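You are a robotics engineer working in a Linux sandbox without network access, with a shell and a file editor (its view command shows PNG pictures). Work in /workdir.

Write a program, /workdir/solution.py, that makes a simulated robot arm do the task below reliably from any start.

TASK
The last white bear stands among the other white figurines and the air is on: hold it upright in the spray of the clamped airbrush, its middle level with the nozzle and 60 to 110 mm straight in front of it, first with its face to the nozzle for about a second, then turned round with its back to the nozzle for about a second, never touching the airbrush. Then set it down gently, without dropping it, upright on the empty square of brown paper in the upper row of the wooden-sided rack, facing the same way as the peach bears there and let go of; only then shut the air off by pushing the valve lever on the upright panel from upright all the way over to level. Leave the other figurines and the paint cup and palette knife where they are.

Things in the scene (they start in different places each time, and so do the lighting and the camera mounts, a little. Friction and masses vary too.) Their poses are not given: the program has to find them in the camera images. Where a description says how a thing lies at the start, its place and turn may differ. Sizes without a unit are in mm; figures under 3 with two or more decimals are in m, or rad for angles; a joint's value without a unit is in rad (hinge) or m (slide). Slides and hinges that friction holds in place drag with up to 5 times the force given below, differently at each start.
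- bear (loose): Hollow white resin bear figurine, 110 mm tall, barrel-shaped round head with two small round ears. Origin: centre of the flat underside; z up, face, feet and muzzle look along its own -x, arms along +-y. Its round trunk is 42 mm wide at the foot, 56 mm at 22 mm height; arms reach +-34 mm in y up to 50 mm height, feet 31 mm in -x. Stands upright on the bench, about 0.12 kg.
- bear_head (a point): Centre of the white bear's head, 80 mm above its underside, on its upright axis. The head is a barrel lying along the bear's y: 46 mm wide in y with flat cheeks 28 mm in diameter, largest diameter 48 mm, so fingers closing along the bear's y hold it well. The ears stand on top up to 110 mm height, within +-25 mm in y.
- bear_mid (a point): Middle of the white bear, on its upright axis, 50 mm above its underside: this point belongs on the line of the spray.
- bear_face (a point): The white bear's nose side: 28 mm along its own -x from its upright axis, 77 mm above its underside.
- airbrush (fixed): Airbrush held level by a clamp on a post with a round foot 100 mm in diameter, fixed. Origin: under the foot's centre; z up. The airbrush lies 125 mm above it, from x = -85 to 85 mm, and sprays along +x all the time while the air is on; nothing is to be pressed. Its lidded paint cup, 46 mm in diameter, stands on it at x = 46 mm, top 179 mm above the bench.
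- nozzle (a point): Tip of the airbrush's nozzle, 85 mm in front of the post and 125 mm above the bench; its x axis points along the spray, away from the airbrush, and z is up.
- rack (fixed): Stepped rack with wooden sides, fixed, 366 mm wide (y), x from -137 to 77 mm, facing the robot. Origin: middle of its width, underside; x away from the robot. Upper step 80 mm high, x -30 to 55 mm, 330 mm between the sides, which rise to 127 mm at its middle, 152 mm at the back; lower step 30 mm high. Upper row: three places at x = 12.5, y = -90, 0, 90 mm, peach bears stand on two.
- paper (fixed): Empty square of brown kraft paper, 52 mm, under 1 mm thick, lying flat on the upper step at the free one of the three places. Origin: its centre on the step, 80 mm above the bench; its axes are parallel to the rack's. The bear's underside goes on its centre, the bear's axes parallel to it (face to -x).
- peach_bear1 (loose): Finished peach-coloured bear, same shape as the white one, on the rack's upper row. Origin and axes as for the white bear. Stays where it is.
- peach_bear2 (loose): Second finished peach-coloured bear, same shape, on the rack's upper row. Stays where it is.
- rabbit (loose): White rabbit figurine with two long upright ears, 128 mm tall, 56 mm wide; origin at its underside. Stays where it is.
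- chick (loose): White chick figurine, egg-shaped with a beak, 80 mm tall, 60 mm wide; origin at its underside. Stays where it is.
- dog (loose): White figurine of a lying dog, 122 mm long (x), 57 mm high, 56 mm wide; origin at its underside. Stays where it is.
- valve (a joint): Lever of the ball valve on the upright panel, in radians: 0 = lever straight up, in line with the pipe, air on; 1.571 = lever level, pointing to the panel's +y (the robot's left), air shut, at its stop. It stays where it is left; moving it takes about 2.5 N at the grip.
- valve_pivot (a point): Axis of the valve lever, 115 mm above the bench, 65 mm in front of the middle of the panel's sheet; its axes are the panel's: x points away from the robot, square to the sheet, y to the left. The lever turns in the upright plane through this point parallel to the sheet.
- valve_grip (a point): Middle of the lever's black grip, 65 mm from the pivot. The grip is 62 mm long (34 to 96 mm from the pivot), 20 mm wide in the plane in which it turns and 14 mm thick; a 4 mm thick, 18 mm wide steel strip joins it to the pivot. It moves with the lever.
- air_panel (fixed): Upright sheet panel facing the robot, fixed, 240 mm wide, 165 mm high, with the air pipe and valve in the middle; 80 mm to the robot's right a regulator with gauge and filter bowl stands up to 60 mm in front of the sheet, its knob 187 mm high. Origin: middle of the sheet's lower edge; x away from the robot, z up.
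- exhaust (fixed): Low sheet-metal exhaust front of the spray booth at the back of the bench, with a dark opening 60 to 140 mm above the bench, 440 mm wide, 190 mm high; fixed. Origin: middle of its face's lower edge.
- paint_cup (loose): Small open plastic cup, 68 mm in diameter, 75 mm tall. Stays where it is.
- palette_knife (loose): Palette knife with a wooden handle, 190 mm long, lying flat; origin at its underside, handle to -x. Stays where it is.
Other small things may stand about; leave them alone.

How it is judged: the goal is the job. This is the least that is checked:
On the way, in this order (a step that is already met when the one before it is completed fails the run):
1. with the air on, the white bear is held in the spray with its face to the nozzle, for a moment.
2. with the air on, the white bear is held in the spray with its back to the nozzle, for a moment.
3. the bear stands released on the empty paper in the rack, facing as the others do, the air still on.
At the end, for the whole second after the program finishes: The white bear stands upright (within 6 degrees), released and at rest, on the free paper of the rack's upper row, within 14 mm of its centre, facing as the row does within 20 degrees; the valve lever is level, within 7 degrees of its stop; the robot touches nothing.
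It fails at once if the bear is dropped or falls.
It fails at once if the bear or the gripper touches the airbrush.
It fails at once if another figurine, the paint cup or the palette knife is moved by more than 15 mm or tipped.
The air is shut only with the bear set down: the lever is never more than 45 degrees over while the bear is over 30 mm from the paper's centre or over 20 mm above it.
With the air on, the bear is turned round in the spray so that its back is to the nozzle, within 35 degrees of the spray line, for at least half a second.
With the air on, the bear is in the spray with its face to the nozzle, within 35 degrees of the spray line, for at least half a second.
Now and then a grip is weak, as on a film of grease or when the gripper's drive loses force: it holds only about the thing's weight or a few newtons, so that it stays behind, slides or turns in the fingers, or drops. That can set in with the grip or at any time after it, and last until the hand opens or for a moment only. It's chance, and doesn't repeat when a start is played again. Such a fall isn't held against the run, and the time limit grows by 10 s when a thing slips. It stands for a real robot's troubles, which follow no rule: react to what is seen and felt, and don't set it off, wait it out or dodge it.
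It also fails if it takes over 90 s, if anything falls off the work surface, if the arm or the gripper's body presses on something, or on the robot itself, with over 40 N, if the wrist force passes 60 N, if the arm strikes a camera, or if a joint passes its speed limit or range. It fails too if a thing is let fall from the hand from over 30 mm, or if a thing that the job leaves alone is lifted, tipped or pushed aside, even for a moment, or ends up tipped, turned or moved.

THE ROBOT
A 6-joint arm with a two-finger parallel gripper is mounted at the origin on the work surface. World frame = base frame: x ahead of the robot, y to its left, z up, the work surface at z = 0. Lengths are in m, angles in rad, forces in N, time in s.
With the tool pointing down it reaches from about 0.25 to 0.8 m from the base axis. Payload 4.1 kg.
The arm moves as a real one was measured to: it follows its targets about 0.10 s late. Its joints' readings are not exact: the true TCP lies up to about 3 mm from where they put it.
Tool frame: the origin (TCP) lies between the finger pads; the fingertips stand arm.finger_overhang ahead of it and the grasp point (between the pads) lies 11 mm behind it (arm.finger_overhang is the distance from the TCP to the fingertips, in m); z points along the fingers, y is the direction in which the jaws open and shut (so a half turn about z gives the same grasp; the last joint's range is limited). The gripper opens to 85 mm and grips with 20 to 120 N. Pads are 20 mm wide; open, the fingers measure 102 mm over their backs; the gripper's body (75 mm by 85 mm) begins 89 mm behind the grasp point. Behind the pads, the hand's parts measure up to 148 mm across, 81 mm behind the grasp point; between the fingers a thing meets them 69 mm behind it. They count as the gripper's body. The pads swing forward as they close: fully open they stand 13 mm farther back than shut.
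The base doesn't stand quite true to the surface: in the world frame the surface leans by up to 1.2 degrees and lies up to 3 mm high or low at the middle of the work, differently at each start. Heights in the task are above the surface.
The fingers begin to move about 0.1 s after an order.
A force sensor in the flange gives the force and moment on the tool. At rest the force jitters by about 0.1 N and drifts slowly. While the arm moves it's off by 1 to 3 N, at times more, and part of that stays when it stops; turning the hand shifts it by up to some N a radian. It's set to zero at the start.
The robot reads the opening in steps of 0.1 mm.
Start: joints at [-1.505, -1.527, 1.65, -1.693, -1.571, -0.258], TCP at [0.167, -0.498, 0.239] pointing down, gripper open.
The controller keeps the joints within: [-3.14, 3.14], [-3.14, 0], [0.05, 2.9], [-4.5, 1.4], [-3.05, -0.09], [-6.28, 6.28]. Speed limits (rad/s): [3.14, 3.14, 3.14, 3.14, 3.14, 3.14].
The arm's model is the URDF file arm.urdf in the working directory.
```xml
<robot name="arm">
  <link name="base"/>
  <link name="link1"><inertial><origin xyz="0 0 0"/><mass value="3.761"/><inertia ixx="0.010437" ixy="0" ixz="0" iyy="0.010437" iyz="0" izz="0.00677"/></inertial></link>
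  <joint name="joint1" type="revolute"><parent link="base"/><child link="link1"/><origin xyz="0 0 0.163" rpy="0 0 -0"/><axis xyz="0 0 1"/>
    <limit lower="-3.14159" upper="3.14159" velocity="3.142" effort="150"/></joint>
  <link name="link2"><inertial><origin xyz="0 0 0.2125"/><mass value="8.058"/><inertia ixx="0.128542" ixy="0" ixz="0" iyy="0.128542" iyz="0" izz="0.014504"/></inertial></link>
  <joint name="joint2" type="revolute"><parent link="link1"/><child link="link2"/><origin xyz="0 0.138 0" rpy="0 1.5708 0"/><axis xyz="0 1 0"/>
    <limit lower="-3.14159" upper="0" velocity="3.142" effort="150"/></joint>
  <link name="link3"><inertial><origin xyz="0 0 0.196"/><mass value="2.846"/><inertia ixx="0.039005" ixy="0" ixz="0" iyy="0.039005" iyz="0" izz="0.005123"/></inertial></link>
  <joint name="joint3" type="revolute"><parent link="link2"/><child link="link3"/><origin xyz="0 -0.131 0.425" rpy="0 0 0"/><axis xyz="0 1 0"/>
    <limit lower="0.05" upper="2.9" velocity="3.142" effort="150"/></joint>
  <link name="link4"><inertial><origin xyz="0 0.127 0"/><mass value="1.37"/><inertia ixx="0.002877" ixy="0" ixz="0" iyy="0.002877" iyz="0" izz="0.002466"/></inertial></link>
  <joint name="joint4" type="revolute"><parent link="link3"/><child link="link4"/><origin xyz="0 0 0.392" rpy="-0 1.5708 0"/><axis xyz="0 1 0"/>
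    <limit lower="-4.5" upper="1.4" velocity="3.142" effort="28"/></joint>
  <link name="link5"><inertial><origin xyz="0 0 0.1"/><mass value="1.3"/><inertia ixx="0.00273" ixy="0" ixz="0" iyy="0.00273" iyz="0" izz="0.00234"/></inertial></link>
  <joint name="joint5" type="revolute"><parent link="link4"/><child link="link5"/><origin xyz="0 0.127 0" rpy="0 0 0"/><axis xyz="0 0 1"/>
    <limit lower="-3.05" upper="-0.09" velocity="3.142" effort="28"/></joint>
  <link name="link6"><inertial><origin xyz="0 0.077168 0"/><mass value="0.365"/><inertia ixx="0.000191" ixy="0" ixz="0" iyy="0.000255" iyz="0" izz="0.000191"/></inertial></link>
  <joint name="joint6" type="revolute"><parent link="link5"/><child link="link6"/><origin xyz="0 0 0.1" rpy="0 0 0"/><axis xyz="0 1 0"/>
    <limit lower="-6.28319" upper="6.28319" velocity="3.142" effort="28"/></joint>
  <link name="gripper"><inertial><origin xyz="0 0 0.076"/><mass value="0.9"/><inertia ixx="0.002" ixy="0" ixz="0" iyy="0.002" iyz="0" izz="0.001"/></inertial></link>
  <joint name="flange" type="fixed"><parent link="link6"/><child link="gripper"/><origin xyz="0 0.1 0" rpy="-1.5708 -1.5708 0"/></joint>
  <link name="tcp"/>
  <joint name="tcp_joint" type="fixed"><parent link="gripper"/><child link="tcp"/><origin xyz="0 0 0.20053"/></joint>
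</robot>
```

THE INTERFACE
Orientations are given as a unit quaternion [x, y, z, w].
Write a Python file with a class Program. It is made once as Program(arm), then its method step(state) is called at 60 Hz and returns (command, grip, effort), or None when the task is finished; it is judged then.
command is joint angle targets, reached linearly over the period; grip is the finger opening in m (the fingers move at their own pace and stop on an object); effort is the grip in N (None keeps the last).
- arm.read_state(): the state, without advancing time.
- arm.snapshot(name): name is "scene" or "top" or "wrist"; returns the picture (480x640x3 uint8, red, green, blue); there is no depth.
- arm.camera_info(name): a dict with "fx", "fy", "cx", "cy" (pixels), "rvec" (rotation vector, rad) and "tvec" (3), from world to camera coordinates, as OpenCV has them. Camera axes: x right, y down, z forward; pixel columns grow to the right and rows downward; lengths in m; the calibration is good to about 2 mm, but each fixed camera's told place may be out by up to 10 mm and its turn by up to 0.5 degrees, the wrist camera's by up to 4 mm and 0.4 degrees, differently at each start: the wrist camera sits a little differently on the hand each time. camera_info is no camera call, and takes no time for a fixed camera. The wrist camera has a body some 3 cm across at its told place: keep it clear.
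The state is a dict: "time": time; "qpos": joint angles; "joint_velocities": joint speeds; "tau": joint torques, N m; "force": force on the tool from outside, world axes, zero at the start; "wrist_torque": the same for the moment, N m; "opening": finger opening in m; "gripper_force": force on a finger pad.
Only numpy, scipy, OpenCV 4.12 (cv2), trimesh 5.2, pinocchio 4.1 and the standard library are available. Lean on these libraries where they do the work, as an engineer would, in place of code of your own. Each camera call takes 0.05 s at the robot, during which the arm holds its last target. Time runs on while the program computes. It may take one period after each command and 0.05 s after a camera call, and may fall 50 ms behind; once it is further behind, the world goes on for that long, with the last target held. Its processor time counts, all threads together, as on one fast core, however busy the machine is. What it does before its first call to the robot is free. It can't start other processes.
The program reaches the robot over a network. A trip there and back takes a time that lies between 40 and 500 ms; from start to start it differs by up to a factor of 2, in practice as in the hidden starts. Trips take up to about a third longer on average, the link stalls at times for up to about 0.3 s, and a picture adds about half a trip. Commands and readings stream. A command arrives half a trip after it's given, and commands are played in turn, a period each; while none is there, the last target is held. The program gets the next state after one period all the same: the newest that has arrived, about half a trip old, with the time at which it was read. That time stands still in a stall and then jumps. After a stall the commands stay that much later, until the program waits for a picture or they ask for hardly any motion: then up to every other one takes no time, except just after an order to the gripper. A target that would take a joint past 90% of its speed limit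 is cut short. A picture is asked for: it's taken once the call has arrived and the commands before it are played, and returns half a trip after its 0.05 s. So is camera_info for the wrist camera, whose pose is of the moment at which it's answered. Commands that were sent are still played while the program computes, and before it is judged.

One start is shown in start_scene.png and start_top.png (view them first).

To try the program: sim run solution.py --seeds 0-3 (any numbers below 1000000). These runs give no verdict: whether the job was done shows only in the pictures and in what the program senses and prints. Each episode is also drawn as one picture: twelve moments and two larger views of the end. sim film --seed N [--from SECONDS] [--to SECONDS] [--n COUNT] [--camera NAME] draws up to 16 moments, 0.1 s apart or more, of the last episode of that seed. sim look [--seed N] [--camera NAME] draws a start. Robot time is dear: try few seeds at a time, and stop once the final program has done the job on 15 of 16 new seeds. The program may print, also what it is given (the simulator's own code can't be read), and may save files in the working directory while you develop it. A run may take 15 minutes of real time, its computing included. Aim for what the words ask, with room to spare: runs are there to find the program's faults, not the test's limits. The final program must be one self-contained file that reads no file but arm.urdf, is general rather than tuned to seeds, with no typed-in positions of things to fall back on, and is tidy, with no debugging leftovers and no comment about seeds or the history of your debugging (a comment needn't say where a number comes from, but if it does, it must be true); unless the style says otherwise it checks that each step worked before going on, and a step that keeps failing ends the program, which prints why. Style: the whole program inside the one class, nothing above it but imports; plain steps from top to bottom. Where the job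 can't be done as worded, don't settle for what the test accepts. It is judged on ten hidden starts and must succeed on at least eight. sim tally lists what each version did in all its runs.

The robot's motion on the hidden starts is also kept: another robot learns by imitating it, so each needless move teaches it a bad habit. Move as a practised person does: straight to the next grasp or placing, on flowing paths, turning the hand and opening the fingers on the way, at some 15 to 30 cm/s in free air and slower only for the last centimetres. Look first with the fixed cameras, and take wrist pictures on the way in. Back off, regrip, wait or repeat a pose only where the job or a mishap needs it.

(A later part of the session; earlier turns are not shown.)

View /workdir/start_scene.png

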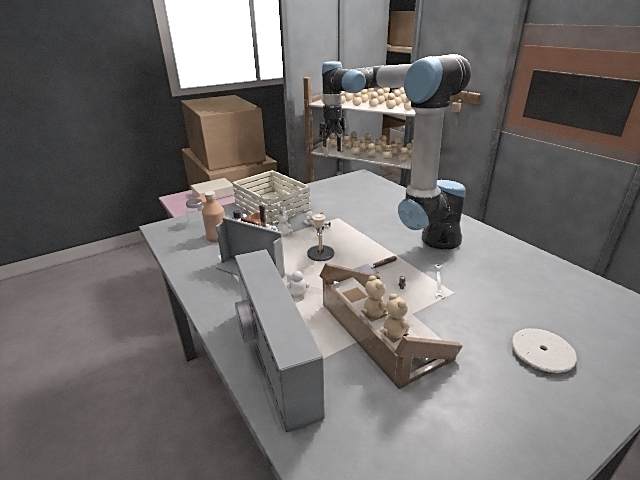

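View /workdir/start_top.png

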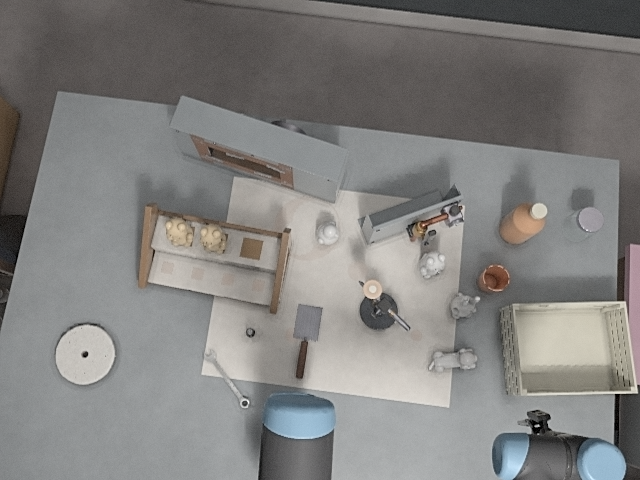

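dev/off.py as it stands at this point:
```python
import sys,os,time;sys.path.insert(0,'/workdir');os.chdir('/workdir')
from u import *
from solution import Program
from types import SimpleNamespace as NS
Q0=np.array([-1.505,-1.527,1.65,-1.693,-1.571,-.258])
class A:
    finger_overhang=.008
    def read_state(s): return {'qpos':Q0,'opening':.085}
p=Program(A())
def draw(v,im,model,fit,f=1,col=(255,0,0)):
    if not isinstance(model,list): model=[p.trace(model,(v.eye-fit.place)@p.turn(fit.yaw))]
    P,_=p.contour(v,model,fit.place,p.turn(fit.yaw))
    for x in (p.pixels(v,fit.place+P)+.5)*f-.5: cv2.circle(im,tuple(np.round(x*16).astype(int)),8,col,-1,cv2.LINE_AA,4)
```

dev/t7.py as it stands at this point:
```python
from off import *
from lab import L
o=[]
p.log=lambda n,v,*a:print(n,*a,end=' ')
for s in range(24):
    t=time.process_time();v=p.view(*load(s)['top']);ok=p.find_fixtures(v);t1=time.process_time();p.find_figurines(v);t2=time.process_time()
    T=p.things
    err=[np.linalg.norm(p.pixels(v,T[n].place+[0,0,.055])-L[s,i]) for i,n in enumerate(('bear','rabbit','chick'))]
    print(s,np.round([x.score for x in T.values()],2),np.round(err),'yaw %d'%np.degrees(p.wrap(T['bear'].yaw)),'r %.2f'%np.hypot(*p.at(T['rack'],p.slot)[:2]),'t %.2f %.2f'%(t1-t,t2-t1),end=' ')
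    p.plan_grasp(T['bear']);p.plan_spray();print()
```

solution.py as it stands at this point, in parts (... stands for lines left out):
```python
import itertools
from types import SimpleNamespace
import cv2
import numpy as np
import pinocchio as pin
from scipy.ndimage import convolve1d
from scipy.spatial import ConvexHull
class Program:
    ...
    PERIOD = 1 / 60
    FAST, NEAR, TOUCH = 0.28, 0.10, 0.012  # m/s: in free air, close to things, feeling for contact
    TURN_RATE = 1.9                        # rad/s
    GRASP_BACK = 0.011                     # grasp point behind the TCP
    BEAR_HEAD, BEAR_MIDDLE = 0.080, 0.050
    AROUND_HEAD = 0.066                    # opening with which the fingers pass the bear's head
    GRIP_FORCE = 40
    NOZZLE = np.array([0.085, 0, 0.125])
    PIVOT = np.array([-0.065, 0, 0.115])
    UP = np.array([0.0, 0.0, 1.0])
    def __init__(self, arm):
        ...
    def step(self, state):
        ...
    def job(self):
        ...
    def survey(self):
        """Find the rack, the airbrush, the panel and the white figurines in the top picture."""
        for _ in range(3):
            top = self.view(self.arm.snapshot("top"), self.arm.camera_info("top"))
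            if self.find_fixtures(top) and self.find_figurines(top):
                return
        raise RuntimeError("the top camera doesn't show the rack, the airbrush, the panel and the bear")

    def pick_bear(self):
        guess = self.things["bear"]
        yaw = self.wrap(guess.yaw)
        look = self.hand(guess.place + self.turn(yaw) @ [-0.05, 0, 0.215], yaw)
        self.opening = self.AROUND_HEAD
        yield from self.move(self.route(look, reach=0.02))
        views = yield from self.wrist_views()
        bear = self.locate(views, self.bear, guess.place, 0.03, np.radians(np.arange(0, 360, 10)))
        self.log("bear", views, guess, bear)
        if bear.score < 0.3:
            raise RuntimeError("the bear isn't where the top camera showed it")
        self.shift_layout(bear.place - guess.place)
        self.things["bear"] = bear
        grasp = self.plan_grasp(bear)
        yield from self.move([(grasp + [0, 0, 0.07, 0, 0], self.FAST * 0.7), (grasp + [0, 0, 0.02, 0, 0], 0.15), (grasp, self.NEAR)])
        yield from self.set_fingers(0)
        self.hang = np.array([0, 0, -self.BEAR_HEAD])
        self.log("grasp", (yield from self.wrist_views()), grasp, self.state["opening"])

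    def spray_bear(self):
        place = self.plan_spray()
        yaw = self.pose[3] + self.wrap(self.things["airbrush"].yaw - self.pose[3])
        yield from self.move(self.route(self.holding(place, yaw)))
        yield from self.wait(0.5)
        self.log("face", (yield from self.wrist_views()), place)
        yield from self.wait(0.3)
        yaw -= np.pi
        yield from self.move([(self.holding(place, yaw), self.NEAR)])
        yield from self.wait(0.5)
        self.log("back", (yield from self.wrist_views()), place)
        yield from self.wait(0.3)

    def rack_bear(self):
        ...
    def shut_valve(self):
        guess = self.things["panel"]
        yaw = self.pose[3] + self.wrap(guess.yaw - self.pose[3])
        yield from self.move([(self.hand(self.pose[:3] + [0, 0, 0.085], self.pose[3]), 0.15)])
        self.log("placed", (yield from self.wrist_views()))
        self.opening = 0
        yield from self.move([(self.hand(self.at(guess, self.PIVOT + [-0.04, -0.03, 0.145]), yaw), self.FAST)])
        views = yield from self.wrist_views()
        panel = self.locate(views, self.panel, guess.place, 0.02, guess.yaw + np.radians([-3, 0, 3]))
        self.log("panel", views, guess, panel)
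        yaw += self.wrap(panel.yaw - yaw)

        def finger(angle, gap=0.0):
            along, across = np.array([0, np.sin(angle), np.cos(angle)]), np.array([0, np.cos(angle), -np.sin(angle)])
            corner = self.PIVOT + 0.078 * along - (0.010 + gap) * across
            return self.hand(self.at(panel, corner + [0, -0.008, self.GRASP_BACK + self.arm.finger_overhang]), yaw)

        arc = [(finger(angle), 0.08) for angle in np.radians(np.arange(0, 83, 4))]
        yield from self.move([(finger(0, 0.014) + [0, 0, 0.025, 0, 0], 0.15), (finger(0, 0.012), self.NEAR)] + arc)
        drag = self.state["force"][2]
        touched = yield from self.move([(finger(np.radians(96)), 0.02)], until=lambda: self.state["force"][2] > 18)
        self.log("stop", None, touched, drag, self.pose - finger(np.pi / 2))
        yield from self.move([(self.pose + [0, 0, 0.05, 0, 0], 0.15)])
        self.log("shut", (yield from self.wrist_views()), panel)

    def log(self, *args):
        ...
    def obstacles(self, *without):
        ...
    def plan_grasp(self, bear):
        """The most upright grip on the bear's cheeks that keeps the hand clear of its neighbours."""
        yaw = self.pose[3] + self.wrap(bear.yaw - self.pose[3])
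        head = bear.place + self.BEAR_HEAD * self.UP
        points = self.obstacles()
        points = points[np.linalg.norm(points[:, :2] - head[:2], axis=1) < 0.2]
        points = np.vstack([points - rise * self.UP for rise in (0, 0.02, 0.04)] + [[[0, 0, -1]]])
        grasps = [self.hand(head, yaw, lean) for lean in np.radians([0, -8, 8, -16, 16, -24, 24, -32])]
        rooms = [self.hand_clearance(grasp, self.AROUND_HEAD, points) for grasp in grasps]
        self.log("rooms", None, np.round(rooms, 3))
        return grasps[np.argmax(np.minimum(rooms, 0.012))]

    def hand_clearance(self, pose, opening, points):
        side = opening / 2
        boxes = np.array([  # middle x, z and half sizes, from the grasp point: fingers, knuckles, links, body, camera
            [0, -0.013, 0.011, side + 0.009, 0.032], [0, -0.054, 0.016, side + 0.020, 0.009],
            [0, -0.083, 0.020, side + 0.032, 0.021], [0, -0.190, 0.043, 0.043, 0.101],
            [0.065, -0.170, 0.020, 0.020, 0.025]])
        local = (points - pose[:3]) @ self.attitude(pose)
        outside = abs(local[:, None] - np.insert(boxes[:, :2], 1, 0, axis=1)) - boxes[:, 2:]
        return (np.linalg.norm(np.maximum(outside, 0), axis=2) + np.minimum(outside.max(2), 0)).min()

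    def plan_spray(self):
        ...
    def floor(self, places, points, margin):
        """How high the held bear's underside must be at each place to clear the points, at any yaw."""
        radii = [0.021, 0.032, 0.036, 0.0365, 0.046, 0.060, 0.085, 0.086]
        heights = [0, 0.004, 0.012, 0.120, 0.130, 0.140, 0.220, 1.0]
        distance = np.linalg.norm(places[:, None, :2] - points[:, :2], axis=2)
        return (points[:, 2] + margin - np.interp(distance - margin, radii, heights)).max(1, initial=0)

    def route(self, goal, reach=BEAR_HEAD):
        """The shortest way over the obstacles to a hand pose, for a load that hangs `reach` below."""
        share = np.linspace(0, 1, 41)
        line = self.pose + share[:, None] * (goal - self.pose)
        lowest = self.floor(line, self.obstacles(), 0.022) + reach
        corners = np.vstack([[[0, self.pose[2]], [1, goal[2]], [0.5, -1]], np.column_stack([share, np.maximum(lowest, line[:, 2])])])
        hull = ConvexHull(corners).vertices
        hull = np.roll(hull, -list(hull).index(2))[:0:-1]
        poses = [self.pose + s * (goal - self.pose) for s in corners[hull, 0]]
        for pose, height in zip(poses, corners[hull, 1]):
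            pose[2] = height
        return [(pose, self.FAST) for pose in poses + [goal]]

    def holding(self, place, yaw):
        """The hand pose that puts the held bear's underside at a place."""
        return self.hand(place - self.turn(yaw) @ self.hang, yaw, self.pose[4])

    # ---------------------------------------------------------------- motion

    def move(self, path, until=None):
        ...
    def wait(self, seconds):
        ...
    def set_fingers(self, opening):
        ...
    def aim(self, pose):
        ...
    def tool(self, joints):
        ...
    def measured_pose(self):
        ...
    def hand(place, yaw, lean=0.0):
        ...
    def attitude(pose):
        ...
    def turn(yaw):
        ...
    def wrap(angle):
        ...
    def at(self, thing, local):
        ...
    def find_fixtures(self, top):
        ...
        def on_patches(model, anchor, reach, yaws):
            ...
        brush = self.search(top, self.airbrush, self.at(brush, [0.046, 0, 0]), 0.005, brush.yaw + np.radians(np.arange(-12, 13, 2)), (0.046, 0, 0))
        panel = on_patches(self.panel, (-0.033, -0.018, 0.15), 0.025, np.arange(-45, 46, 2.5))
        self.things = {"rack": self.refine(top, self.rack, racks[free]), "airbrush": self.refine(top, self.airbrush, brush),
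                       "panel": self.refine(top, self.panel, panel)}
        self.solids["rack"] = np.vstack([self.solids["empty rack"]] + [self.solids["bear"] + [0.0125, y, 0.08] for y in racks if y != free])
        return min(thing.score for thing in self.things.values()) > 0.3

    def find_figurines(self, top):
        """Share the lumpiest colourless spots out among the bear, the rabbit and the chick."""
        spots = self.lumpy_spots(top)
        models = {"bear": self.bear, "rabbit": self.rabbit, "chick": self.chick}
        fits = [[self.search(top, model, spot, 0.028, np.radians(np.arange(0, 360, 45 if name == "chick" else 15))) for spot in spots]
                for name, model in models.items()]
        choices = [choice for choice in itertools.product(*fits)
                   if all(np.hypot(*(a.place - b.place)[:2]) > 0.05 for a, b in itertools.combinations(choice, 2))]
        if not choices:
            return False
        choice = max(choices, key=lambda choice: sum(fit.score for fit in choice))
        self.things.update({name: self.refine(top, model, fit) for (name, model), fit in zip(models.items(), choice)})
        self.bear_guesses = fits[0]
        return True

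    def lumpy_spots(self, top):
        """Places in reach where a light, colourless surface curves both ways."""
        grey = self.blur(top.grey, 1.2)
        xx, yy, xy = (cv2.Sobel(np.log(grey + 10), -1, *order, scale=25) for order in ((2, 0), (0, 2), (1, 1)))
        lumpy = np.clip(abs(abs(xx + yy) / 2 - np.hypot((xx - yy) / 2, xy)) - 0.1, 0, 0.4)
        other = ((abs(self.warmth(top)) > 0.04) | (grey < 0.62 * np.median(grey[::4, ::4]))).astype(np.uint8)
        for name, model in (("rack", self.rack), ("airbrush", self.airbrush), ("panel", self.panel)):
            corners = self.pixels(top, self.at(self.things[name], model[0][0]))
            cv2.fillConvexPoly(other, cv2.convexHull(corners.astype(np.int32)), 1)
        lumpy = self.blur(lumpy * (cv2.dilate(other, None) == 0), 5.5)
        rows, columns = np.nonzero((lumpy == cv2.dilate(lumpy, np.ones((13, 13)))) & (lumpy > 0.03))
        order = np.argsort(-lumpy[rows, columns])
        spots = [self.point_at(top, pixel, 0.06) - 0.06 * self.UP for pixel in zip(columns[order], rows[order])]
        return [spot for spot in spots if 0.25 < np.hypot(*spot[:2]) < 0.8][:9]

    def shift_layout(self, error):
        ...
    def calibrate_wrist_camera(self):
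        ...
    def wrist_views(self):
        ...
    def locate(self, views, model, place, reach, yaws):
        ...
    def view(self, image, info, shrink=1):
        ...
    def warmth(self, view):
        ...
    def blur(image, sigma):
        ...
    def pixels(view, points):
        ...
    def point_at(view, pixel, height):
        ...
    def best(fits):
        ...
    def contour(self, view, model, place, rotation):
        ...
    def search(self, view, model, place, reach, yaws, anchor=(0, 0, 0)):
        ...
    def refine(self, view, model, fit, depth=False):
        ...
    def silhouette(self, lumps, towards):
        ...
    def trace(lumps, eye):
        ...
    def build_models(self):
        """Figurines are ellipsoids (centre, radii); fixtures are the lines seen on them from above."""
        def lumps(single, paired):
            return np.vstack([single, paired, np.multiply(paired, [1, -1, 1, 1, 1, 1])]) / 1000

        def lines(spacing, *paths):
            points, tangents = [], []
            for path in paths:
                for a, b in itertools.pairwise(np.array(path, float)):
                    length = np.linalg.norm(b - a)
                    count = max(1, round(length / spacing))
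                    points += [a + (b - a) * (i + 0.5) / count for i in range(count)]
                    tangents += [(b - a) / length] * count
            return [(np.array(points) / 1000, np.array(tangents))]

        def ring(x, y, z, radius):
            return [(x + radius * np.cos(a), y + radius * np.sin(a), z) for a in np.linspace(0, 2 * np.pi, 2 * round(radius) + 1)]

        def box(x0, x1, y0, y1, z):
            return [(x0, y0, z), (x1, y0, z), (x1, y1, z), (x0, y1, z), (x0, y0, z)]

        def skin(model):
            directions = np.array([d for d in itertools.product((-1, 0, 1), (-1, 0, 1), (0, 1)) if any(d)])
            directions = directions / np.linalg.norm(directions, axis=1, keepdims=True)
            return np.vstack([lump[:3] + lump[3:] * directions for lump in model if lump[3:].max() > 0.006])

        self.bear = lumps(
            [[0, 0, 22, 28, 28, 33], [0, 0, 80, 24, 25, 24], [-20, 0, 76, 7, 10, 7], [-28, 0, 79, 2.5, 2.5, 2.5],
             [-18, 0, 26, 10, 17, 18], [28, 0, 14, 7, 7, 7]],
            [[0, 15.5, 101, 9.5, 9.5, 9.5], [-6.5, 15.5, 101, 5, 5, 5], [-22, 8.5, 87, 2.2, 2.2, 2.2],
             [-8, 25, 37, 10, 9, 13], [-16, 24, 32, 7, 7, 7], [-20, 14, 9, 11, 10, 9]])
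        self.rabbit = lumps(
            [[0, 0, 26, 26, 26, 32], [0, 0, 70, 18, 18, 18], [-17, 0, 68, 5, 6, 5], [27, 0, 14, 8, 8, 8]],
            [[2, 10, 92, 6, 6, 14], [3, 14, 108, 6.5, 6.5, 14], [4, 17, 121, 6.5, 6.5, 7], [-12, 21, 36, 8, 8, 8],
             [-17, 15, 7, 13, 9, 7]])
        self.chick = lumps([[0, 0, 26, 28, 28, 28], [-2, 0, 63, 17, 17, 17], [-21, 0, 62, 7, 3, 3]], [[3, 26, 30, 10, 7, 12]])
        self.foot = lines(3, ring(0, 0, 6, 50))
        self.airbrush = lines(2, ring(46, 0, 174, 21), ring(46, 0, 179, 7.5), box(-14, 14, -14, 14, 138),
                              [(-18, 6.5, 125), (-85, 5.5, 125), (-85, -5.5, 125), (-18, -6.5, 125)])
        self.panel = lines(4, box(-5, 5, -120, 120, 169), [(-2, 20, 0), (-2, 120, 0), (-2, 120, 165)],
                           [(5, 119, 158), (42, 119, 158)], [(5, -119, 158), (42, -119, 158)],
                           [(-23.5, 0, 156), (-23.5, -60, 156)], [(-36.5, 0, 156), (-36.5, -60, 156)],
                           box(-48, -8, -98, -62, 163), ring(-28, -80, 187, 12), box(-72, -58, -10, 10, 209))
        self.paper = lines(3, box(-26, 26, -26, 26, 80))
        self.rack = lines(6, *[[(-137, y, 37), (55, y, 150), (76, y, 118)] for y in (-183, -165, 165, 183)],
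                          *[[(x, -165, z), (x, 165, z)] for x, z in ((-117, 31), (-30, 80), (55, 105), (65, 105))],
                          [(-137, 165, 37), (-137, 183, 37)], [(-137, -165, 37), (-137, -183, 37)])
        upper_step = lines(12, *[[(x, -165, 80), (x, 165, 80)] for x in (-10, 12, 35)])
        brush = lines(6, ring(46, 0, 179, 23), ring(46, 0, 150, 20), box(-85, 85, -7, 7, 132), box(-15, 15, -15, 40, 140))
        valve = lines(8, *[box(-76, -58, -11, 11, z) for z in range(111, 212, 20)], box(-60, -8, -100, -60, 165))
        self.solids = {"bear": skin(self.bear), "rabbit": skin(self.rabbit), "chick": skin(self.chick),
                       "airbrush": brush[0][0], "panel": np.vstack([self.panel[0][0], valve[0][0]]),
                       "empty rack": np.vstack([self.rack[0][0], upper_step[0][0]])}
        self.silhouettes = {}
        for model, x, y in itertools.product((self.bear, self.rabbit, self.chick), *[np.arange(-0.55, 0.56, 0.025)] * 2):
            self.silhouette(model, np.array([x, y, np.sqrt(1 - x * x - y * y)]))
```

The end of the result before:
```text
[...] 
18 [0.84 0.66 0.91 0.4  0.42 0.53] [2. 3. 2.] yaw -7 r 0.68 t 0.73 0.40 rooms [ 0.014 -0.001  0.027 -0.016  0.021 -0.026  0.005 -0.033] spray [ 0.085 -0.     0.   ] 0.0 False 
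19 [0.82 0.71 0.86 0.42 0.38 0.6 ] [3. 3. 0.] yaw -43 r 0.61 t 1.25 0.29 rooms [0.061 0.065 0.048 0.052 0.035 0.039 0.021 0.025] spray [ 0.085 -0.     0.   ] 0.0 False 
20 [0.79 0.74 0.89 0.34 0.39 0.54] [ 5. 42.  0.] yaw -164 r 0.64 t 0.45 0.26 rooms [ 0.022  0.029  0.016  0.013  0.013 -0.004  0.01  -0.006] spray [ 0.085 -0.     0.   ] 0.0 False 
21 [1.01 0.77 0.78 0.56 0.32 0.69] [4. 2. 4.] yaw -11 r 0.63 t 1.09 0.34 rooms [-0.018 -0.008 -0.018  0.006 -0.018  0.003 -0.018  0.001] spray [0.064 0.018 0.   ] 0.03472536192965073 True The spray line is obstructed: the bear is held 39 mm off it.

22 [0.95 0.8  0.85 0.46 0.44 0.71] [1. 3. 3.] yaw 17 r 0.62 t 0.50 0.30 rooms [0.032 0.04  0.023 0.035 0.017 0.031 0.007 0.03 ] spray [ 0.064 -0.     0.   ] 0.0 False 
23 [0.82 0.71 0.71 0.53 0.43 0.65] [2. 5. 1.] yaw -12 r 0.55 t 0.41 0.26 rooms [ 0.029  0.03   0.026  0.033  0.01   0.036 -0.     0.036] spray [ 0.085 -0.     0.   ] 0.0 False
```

```bash
cd /workdir/dev; cat > t8.py <<'E'
from off import *
o=[]
for s in (1,2,7,14,16,21):
    im,ci=load(s)['top'];v=p.view(im,ci);ok=p.find_fixtures(v);p.find_figurines(v);T=p.things;b=T['bear']
    print(s,'lever in bear frame',((p.at(T['panel'],p.PIVOT)-b.place)@p.turn(b.yaw)).round(3),np.degrees(T['panel'].yaw-b.yaw).round())
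    for lean in (0,-16,-24,-32):
      g=p.hand(b.place+[0,0,.08],b.yaw,np.radians(lean));r=[]
      for n in T:
        if n=='bear':continue
        P=p.at(T[n],p.solids[n]);c=[p.hand_clearance(g,.066,x[None]) for x in P];i=np.argmin(c)
        if c[i]<.02:r.append((n,round(c[i],3),p.solids[n][i].round(3).tolist(),((P[i]-g[:3])@p.attitude(g)).round(3).tolist()))
      print('  ',lean,r)
    o.append(ortho(im,ci,.1,b.place[0]-.15,b.place[0]+.15,b.place[1]-.15,b.place[1]+.15,.0006)[:500,:500])
sheet(o,3,'/tmp/a.png')
E
OMP_NUM_THREADS=1 python3 t8.py
```

View /tmp/a.png

```text
1 lever in bear frame [ 0.047 -0.034  0.115] -50.0
   0 [('panel', np.float64(-0.009), [-0.076, -0.007, 0.191], [0.034, 0.03, -0.111])]
   -16 [('panel', np.float64(0.014), [-0.06, -0.064, 0.165], [0.024, 0.079, -0.081])]
   -24 []
   -32 []
2 lever in bear frame [0.046 0.05  0.115] -349.0
   0 [('panel', np.float64(-0.003), [-0.076, -0.007, 0.191], [0.036, -0.04, -0.111])]
   -16 [('panel', np.float64(0.02), [-0.076, 0.0, 0.171], [0.059, -0.048, -0.078])]
   -24 [('airbrush', np.float64(0.01), [0.052, -0.022, 0.179], [-0.053, -0.04, -0.132])]
   -32 [('airbrush', np.float64(-0.009), [0.046, -0.023, 0.179], [-0.034, -0.034, -0.138])]
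7 lever in bear frame [0.065 0.004 0.115] 7.0
   0 [('panel', np.float64(0.01), [-0.076, 0.007, 0.171], [0.053, -0.01, -0.091])]
   -16 []
   -24 []
   -32 []
14 lever in bear frame [ 0.026 -0.029  0.115] -45.0
   0 [('panel', np.float64(-0.022), [-0.076, 0.0, 0.191], [0.018, 0.021, -0.111])]
   -16 [('panel', np.float64(0.0), [-0.076, -0.007, 0.191], [0.043, 0.026, -0.103])]
   -24 [('panel', np.float64(0.013), [-0.06, -0.064, 0.165], [0.02, 0.078, -0.084])]
   -32 [('panel', np.float64(0.016), [-0.076, -0.007, 0.111], [0.027, 0.026, -0.019])]
16 lever in bear frame [ 0.024 -0.045  0.115] -15.0
   0 [('panel', np.float64(-0.01), [-0.072, 0.011, 0.191], [0.02, 0.033, -0.111])]
   -16 [('panel', np.float64(0.0), [-0.076, 0.0, 0.191], [0.043, 0.042, -0.103])]
   -24 [('airbrush', np.float64(0.009), [0.049, -0.023, 0.179], [-0.052, -0.043, -0.132]), ('panel', np.float64(0.013), [-0.076, 0.0, 0.171], [0.049, 0.042, -0.078])]
   -32 [('airbrush', np.float64(-0.006), [0.04, -0.022, 0.179], [-0.037, -0.034, -0.14]), ('panel', np.float64(0.017), [-0.076, 0.0, 0.111], [0.028, 0.042, -0.019])]
21 lever in bear frame [ 0.031 -0.036  0.115] -358.0
   0 [('panel', np.float64(-0.018), [-0.072, 0.011, 0.191], [0.024, 0.025, -0.111])]
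   -16 [('panel', np.float64(0.007), [-0.076, 0.007, 0.191], [0.05, 0.029, -0.101])]
   -24 [('panel', np.float64(0.018), [-0.076, 0.007, 0.171], [0.055, 0.029, -0.075])]
   -32 [('airbrush', np.float64(0.013), [0.055, -0.021, 0.179], [-0.056, -0.036, -0.151])]
```

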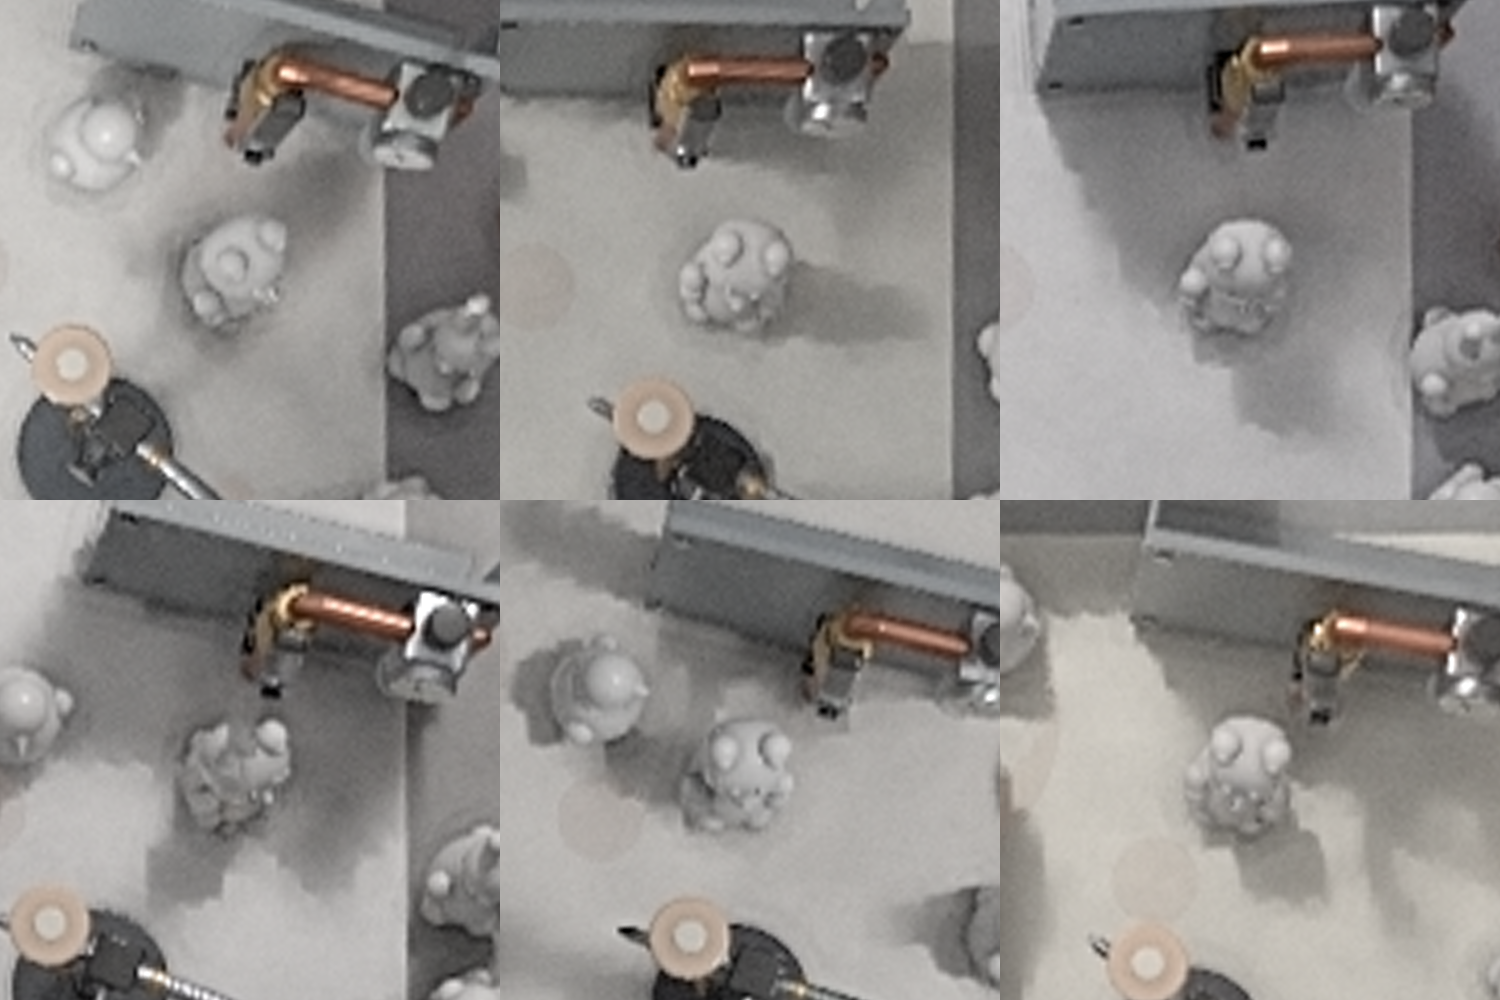

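```bash
cd /workdir; python3 - <<'E'
s=open('solution.py').read()
a=s.index('    def find_figurines');b=s.index('    def lumpy_spots')
s=s[:a]+'''    def find_figurines(self, top):
        """Try every figurine's model on the lumpiest colourless spots."""
        spots = self.lumpy_spots(top)
        self.top = top
        self.guesses = {name: [self.search(top, model, spot, 0.028, np.radians(np.arange(0, 360, 15)), (0.035 * (name == "dog"), 0, 0))
                               for spot in spots] for name, model in self.figurines.items()}
        return len(spots) >= len(self.figurines)

    def name_figurines(self):
        """Take the guesses that fit best together, no two of them in the same place."""
        guesses = list(self.guesses.values())
        picks = np.array(list(itertools.product(*[range(len(fits)) for fits in guesses]))).T
        total = sum(np.array([fit.score for fit in fits])[pick] for fits, pick in zip(guesses, picks))
        places = [np.array([fit.place for fit in fits])[pick] for fits, pick in zip(guesses, picks)]
        for a, b in itertools.combinations(places, 2):
            total -= np.linalg.norm(a - b, axis=1) < 0.055
        for name, pick in zip(self.guesses, picks[:, total.argmax()]):
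            self.things[name] = self.refine(self.top, self.figurines[name], self.guesses[name][pick])

'''+s[b:]
s=s.replace('''self.find_figurines(top):
                return
''','''self.find_figurines(top):
                return self.name_figurines()
''')
s=s.replace('''        self.foot = lines(''','''        self.dog = lumps([[-8, 0, 19, 44, 18, 18], [35, 0, 38, 19, 19, 19], [53, 0, 32, 9, 8, 7]],
                         [[31, 18, 42, 9, 5, 11], [-35, 16, 15, 13, 12, 14], [40, 18, 7, 19, 7, 7]])
        self.figurines = {"bear": self.bear, "rabbit": self.rabbit, "chick": self.chick, "dog": self.dog}
        self.foot = lines(''')
s=s.replace('''{"bear": skin(self.bear), "rabbit": skin(self.rabbit), "chick": skin(self.chick),
''','''{**{name: skin(model) for name, model in self.figurines.items()},
''').replace("itertools.product((self.bear, self.rabbit, self.chick),","itertools.product(self.figurines.values(),")
a=s.index('    def pick_bear');b=s.index('    def spray_bear')
s=s[:a]+'''    def pick_bear(self):
        guess = self.things["bear"]
        self.opening = self.AROUND_HEAD
        yield from self.move(self.route(self.backed(self.plan_grasp(guess), 0.14, 0.03), reach=0.02))
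        views = yield from self.wrist_views()
        bear = self.locate(views, self.bear, guess.place, 0.03, np.radians(np.arange(0, 360, 10)))
        self.log("bear", views, guess, bear)
        if bear.score < 0.3:
            raise RuntimeError("the bear isn't where the top camera showed it")
        self.shift_layout(bear.place - guess.place)
        self.things["bear"] = bear
        grasp = self.plan_grasp(bear)
        self.log("layout", None, self.things)
        yield from self.move([(self.backed(grasp, 0.065), 0.2), (self.backed(grasp, 0.025), 0.15), (grasp, self.NEAR)])
        yield from self.set_fingers(0)
        self.hang = np.array([0, 0, -self.BEAR_HEAD])
        self.log("grasp", (yield from self.wrist_views()), grasp, self.state["opening"])

'''+s[b:]
s=s.replace('''        yield from self.move(self.route(self.holding(place, yaw)))
''','''        lifted = self.backed(self.pose, 0.06)
        yield from self.move([(lifted, 0.15)] + self.route(self.holding(place, yaw), start=lifted))
''')
s=s.replace('''        points = np.vstack([points - rise * self.UP for rise in (0, 0.02, 0.04)] + [[[0, 0, -1]]])
        grasps = [self.hand(head, yaw, lean) for lean in np.radians([0, -8, 8, -16, 16, -24, 24, -32])]
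        rooms = [self.hand_clearance(grasp, self.AROUND_HEAD, points) for grasp in grasps]
''','''        grasps = [self.hand(head, yaw, lean) for lean in np.radians([0, -6, 6, -12, 12, -18, 18, -21, -24, -27, -30])]
        rooms = [min(self.hand_clearance(self.backed(grasp, way), self.AROUND_HEAD, points) for way in (0, 0.03, 0.06))
                 for grasp in grasps]
''').replace("np.minimum(rooms, 0.012)","np.minimum(rooms, 0.014)").replace("[0, -0.190, 0.043, 0.043, 0.101]","[0, -0.190, 0.038, 0.043, 0.101]")
s=s.replace("np.minimum(outside.max(2), 0)).min()","np.minimum(outside.max(2), 0)).min(initial=1)")
s=s.replace("def route(self, goal, reach=BEAR_HEAD):","def route(self, goal, reach=BEAR_HEAD, start=None):").replace('''        line = self.pose + share[:, None] * (goal - self.pose)''','''        start = self.pose if start is None else start
        line = start + share[:, None] * (goal - start)''').replace("[[0, self.pose[2]]","[[0, start[2]]").replace("[self.pose + s * (goal - self.pose) for","[start + s * (goal - start) for")
s=s.replace('''    def holding(self''','''    def backed(self, pose, way, aside=0.0):
        """A pose drawn back along the fingers, and aside so that the camera comes over the grasp."""
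        return self.hand(pose[:3] - self.attitude(pose) @ [aside, 0, way], *pose[3:])

    def holding(self''')
s=s.replace("yield from self.move([(self.hand(self.pose[:3] + [0, 0, 0.085], self.pose[3]), 0.15)])","yield from self.move([(self.pose + [0, 0, 0.085, 0, 0], 0.15)])")
open('solution.py','w').write(s)
E
sed -i 's/p.find_figurines(v);t2/p.find_figurines(v);p.name_figurines();t2/' dev/t7.py
cat > dev/logger.py <<'E'


import pickle, zlib, copy
Base = Program
class Program(Base):
    def __init__(self, arm):
        self.events=[]; self.trace_=[]; self.pics=[]
        snap=arm.snapshot
        super().__init__(arm)
        self.key=zlib.crc32(np.array(arm.camera_info('top')['tvec']).tobytes())
    def view(self,image,info,shrink=1):
        v=super().view(image,info,shrink); v.src=(image,dict(info)); return v
    def log(self,name,views=None,*a):
        self.events.append((name,self.state['time'],views[-1].src if views else None,copy.deepcopy(a),self.pose.copy(),dict(self.state)))
        print('%.1f'%self.state['time'],name,*[('[%.2f %s %.1f]'%(x.score,np.round(x.place*1000,1),np.degrees(x.yaw)) if hasattr(x,'score') else np.round(x,4)) for x in a if not isinstance(x,dict) and name!='start'])
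    def step(self,st):
        try: r=super().step(st)
        except Exception:
            import traceback; traceback.print_exc(); print(traceback.format_exc()); r=None
        self.trace_.append(np.r_[st['time'],st['opening'],st['gripper_force'],st['force'],st['wrist_torque'],self.pose,self.measured_pose(),self.opening])
        if r is None:
            print('key',self.key)
            pickle.dump(dict(events=self.events,trace=np.array(self.trace_),things=getattr(self,'things',None),top=self.top.src if hasattr(self,'top') else None),open(f'data/run_{self.key}.pkl','wb'))
        return r
E
cat > dev/go.sh <<'E'
cd /workdir; cat solution.py dev/logger.py > dev/logged.py; sim run dev/logged.py --seeds $1 | tee data/last.txt; cat data/last.txt >> data/all.txt
awk '/^seed [0-9]+:/{s=$2; sub(":","",s)} /^ +key /{system("mv data/run_"$2".pkl data/run"s".pkl")}' data/last.txt
E
cd dev; OMP_NUM_THREADS=1 python3 t7.py | cut -c1-200
```

```text
0 [0.91 0.76 1.02 0.53 0.45 0.56 0.6 ] [3. 4. 3.] yaw -19 r 0.68 t 0.81 0.49 rooms [0.04  0.039 0.033 0.039 0.023 0.04  0.013 0.04  0.039 0.039 0.039] spray [ 0.085 -0.     0.   ] 0.0 False 
1 [0.9  0.71 0.94 0.72 0.56 0.61 0.54] [1. 4. 1.] yaw 35 r 0.70 t 0.47 0.50 rooms [-0.004  0.006 -0.013  0.014 -0.021  0.016 -0.022  0.018  0.021  0.024  0.026] spray [ 0.085 -0.     0.   ] 0.0 False 
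2 [0.98 0.77 0.95 0.52 0.6  0.67 0.64] [1. 3. 3.] yaw -12 r 0.68 t 0.44 0.49 rooms [-0.002  0.008 -0.005  0.017 -0.013  0.027 -0.017  0.021  0.015  0.008  0.001] spray [ 0.085 -0.     0.   ] 0.0 False
3 [0.95 0.76 0.81 0.57 0.6  0.59 0.62] [3. 1. 2.] yaw 13 r 0.70 t 0.52 0.44 rooms [ 0.028  0.028  0.015  0.028 -0.001  0.028 -0.008  0.028  0.029  0.029  0.029] spray [ 0.085 -0.     0.   ] 0.0 False 
4 [0.82 0.86 0.82 0.61 0.34 0.59 0.42] [2. 3. 3.] yaw -12 r 0.56 t 0.32 0.40 rooms [ 0.014  0.02   0.008  0.026  0.005  0.032 -0.     0.027  0.021  0.016  0.01 ] spray [ 0.07 -0.    0.  ] 0.0 True 
5 [0.94 0.67 0.96 0.59 0.54 0.66 0.6 ] [2. 2. 2.] yaw -2 r 0.68 t 0.35 0.51 rooms [ 0.016  0.023  0.01   0.033 -0.002  0.045 -0.012  0.052  0.057  0.052  0.047] spray [ 0.085 -0.     0.   ] 0.0 False 
6 [0.89 0.71 0.82 0.49 0.61 0.75 0.39] [0. 3. 0.] yaw 8 r 0.57 t 0.35 0.42 rooms [ 0.015  0.014  0.016  0.014  0.005  0.013 -0.006  0.013  0.013  0.014  0.014] spray [ 0.085 -0.     0.   ] 0.0 False 
7 [0.94 0.83 0.85 0.63 0.47 0.43 0.61] [3. 3. 2.] yaw -4 r 0.66 t 0.41 0.39 rooms [ 0.014  0.02   0.001  0.028 -0.013  0.037 -0.028  0.043  0.05   0.05   0.051] spray [ 0.085 -0.     0.   ] 0.0 False 
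8 [0.9  0.89 0.91 0.56 0.31 0.58 0.53] [2. 1. 2.] yaw 29 r 0.61 t 0.45 0.44 rooms [0.028 0.034 0.022 0.037 0.012 0.031 0.003 0.028 0.026 0.024 0.024] spray [ 0.085 -0.     0.   ] 0.0 False 
9 [0.9  0.75 0.91 0.42 0.64 0.6  0.51] [3. 2. 1.] yaw 45 r 0.71 t 0.29 0.39 rooms [0.016 0.016 0.016 0.017 0.016 0.017 0.016 0.017 0.016 0.016 0.016] spray [ 0.085 -0.     0.   ] 0.0 False 
10 [0.86 0.72 0.99 0.62 0.49 0.57 0.47] [1. 3. 1.] yaw -9 r 0.59 t 0.39 0.46 rooms [ 0.014  0.027  0.005  0.04  -0.004  0.031 -0.007  0.027  0.022  0.016  0.01 ] spray [ 0.085 -0.     0.   ] 0.0 False
11 [0.76 0.84 0.87 0.45 0.39 0.55 0.27] [  1.  48. 130.] yaw -13 r 0.68 t 0.41 0.46 rooms [0.029 0.046 0.013 0.058 0.004 0.052 0.004 0.049 0.047 0.042 0.037] spray [ 0.085 -0.     0.   ] 0.0 False 
12 [0.91 0.67 0.78 0.4  0.4  0.55 0.47] [2. 5. 2.] yaw -32 r 0.63 t 0.43 0.34 rooms [ 0.007  0.017 -0.007  0.02  -0.017  0.021 -0.024  0.021  0.022  0.023  0.023] spray [ 0.085 -0.     0.   ] 0.0 Fals
13 [1.09 0.77 0.92 0.51 0.49 0.74 0.58] [2. 4. 2.] yaw -3 r 0.64 t 0.38 0.42 rooms [ 0.036  0.028  0.045  0.02   0.044  0.012  0.034  0.007  0.001 -0.003 -0.006] spray [ 0.085 -0.     0.   ] 0.0 False
14 [0.91 0.7  0.66 0.52 0.41 0.74 0.49] [3. 2. 1.] yaw 31 r 0.69 t 0.54 0.41 rooms [-0.02  -0.014 -0.027 -0.002 -0.027  0.007 -0.026  0.011  0.013  0.013  0.015] spray [ 0.085 -0.     0.   ] 0.0 False
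15 [0.98 0.59 0.78 0.52 0.32 0.63 0.47] [  1. 221.   4.] yaw -14 r 0.58 t 0.57 0.46 rooms [ 0.046  0.051  0.029  0.052  0.014  0.052 -0.003  0.047  0.043  0.038  0.033] spray [ 0.085 -0.     0.   ] 0.
16 [0.85 0.72 0.83 0.37 0.37 0.59 0.35] [2. 3. 3.] yaw 1 r 0.63 t 0.47 0.46 rooms [-0.01  -0.008 -0.018 -0.001 -0.017  0.007 -0.017  0.011  0.014  0.007  0.   ] spray [ 0.085 -0.     0.   ] 0.0 False 
17 [0.97 0.79 1.03 0.52 0.72 0.67 0.47] [2. 3. 3.] yaw 0 r 0.61 t 0.34 0.58 rooms [0.03  0.04  0.022 0.041 0.019 0.043 0.006 0.044 0.045 0.047 0.048] spray [0.088 0.021 0.   ] 0.016940606083217985 Tru

18 [0.84 0.66 0.91 0.4  0.42 0.57 0.33] [2. 3. 0.] yaw -7 r 0.68 t 0.48 0.38 rooms [ 0.019  0.008  0.029 -0.003  0.022 -0.015  0.016 -0.021 -0.025 -0.027 -0.029] spray [ 0.085 -0.     0.   ] 0.0 False
19 [0.82 0.71 0.86 0.42 0.38 0.58 0.31] [3. 3. 1.] yaw -43 r 0.61 t 0.41 0.35 rooms [0.065 0.073 0.055 0.063 0.045 0.053 0.036 0.049 0.044 0.039 0.034] spray [ 0.085 -0.     0.   ] 0.0 False 
20 [0.79 0.74 0.89 0.34 0.39 0.53 0.28] [ 5. 42.  2.] yaw -164 r 0.64 t 0.30 0.40 rooms [ 0.022  0.028  0.017  0.029  0.014  0.013  0.012  0.005 -0.003 -0.006 -0.006] spray [ 0.085 -0.     0.   ] 0.0 
21 [1.01 0.77 0.78 0.56 0.32 0.69 0.52] [4. 2. 4.] yaw -11 r 0.63 t 0.50 0.48 rooms [-0.014 -0.007 -0.018  0.004 -0.019  0.012 -0.018  0.017  0.02   0.021  0.022] spray [0.064 0.018 0.   ] 0.034725361

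22 [0.95 0.8  0.85 0.46 0.44 0.8  0.57] [1. 3. 3.] yaw 17 r 0.62 t 0.31 0.38 rooms [0.036 0.041 0.027 0.037 0.016 0.034 0.002 0.033 0.031 0.031 0.03 ] spray [ 0.064 -0.     0.   ] 0.0 False 
23 [0.82 0.71 0.71 0.53 0.43 0.65 0.52] [2. 5. 1.] yaw -12 r 0.55 t 0.37 0.44 rooms [0.029 0.03  0.028 0.032 0.018 0.034 0.007 0.035 0.036 0.036 0.036] spray [ 0.085 -0.     0.   ] 0.0 False
```

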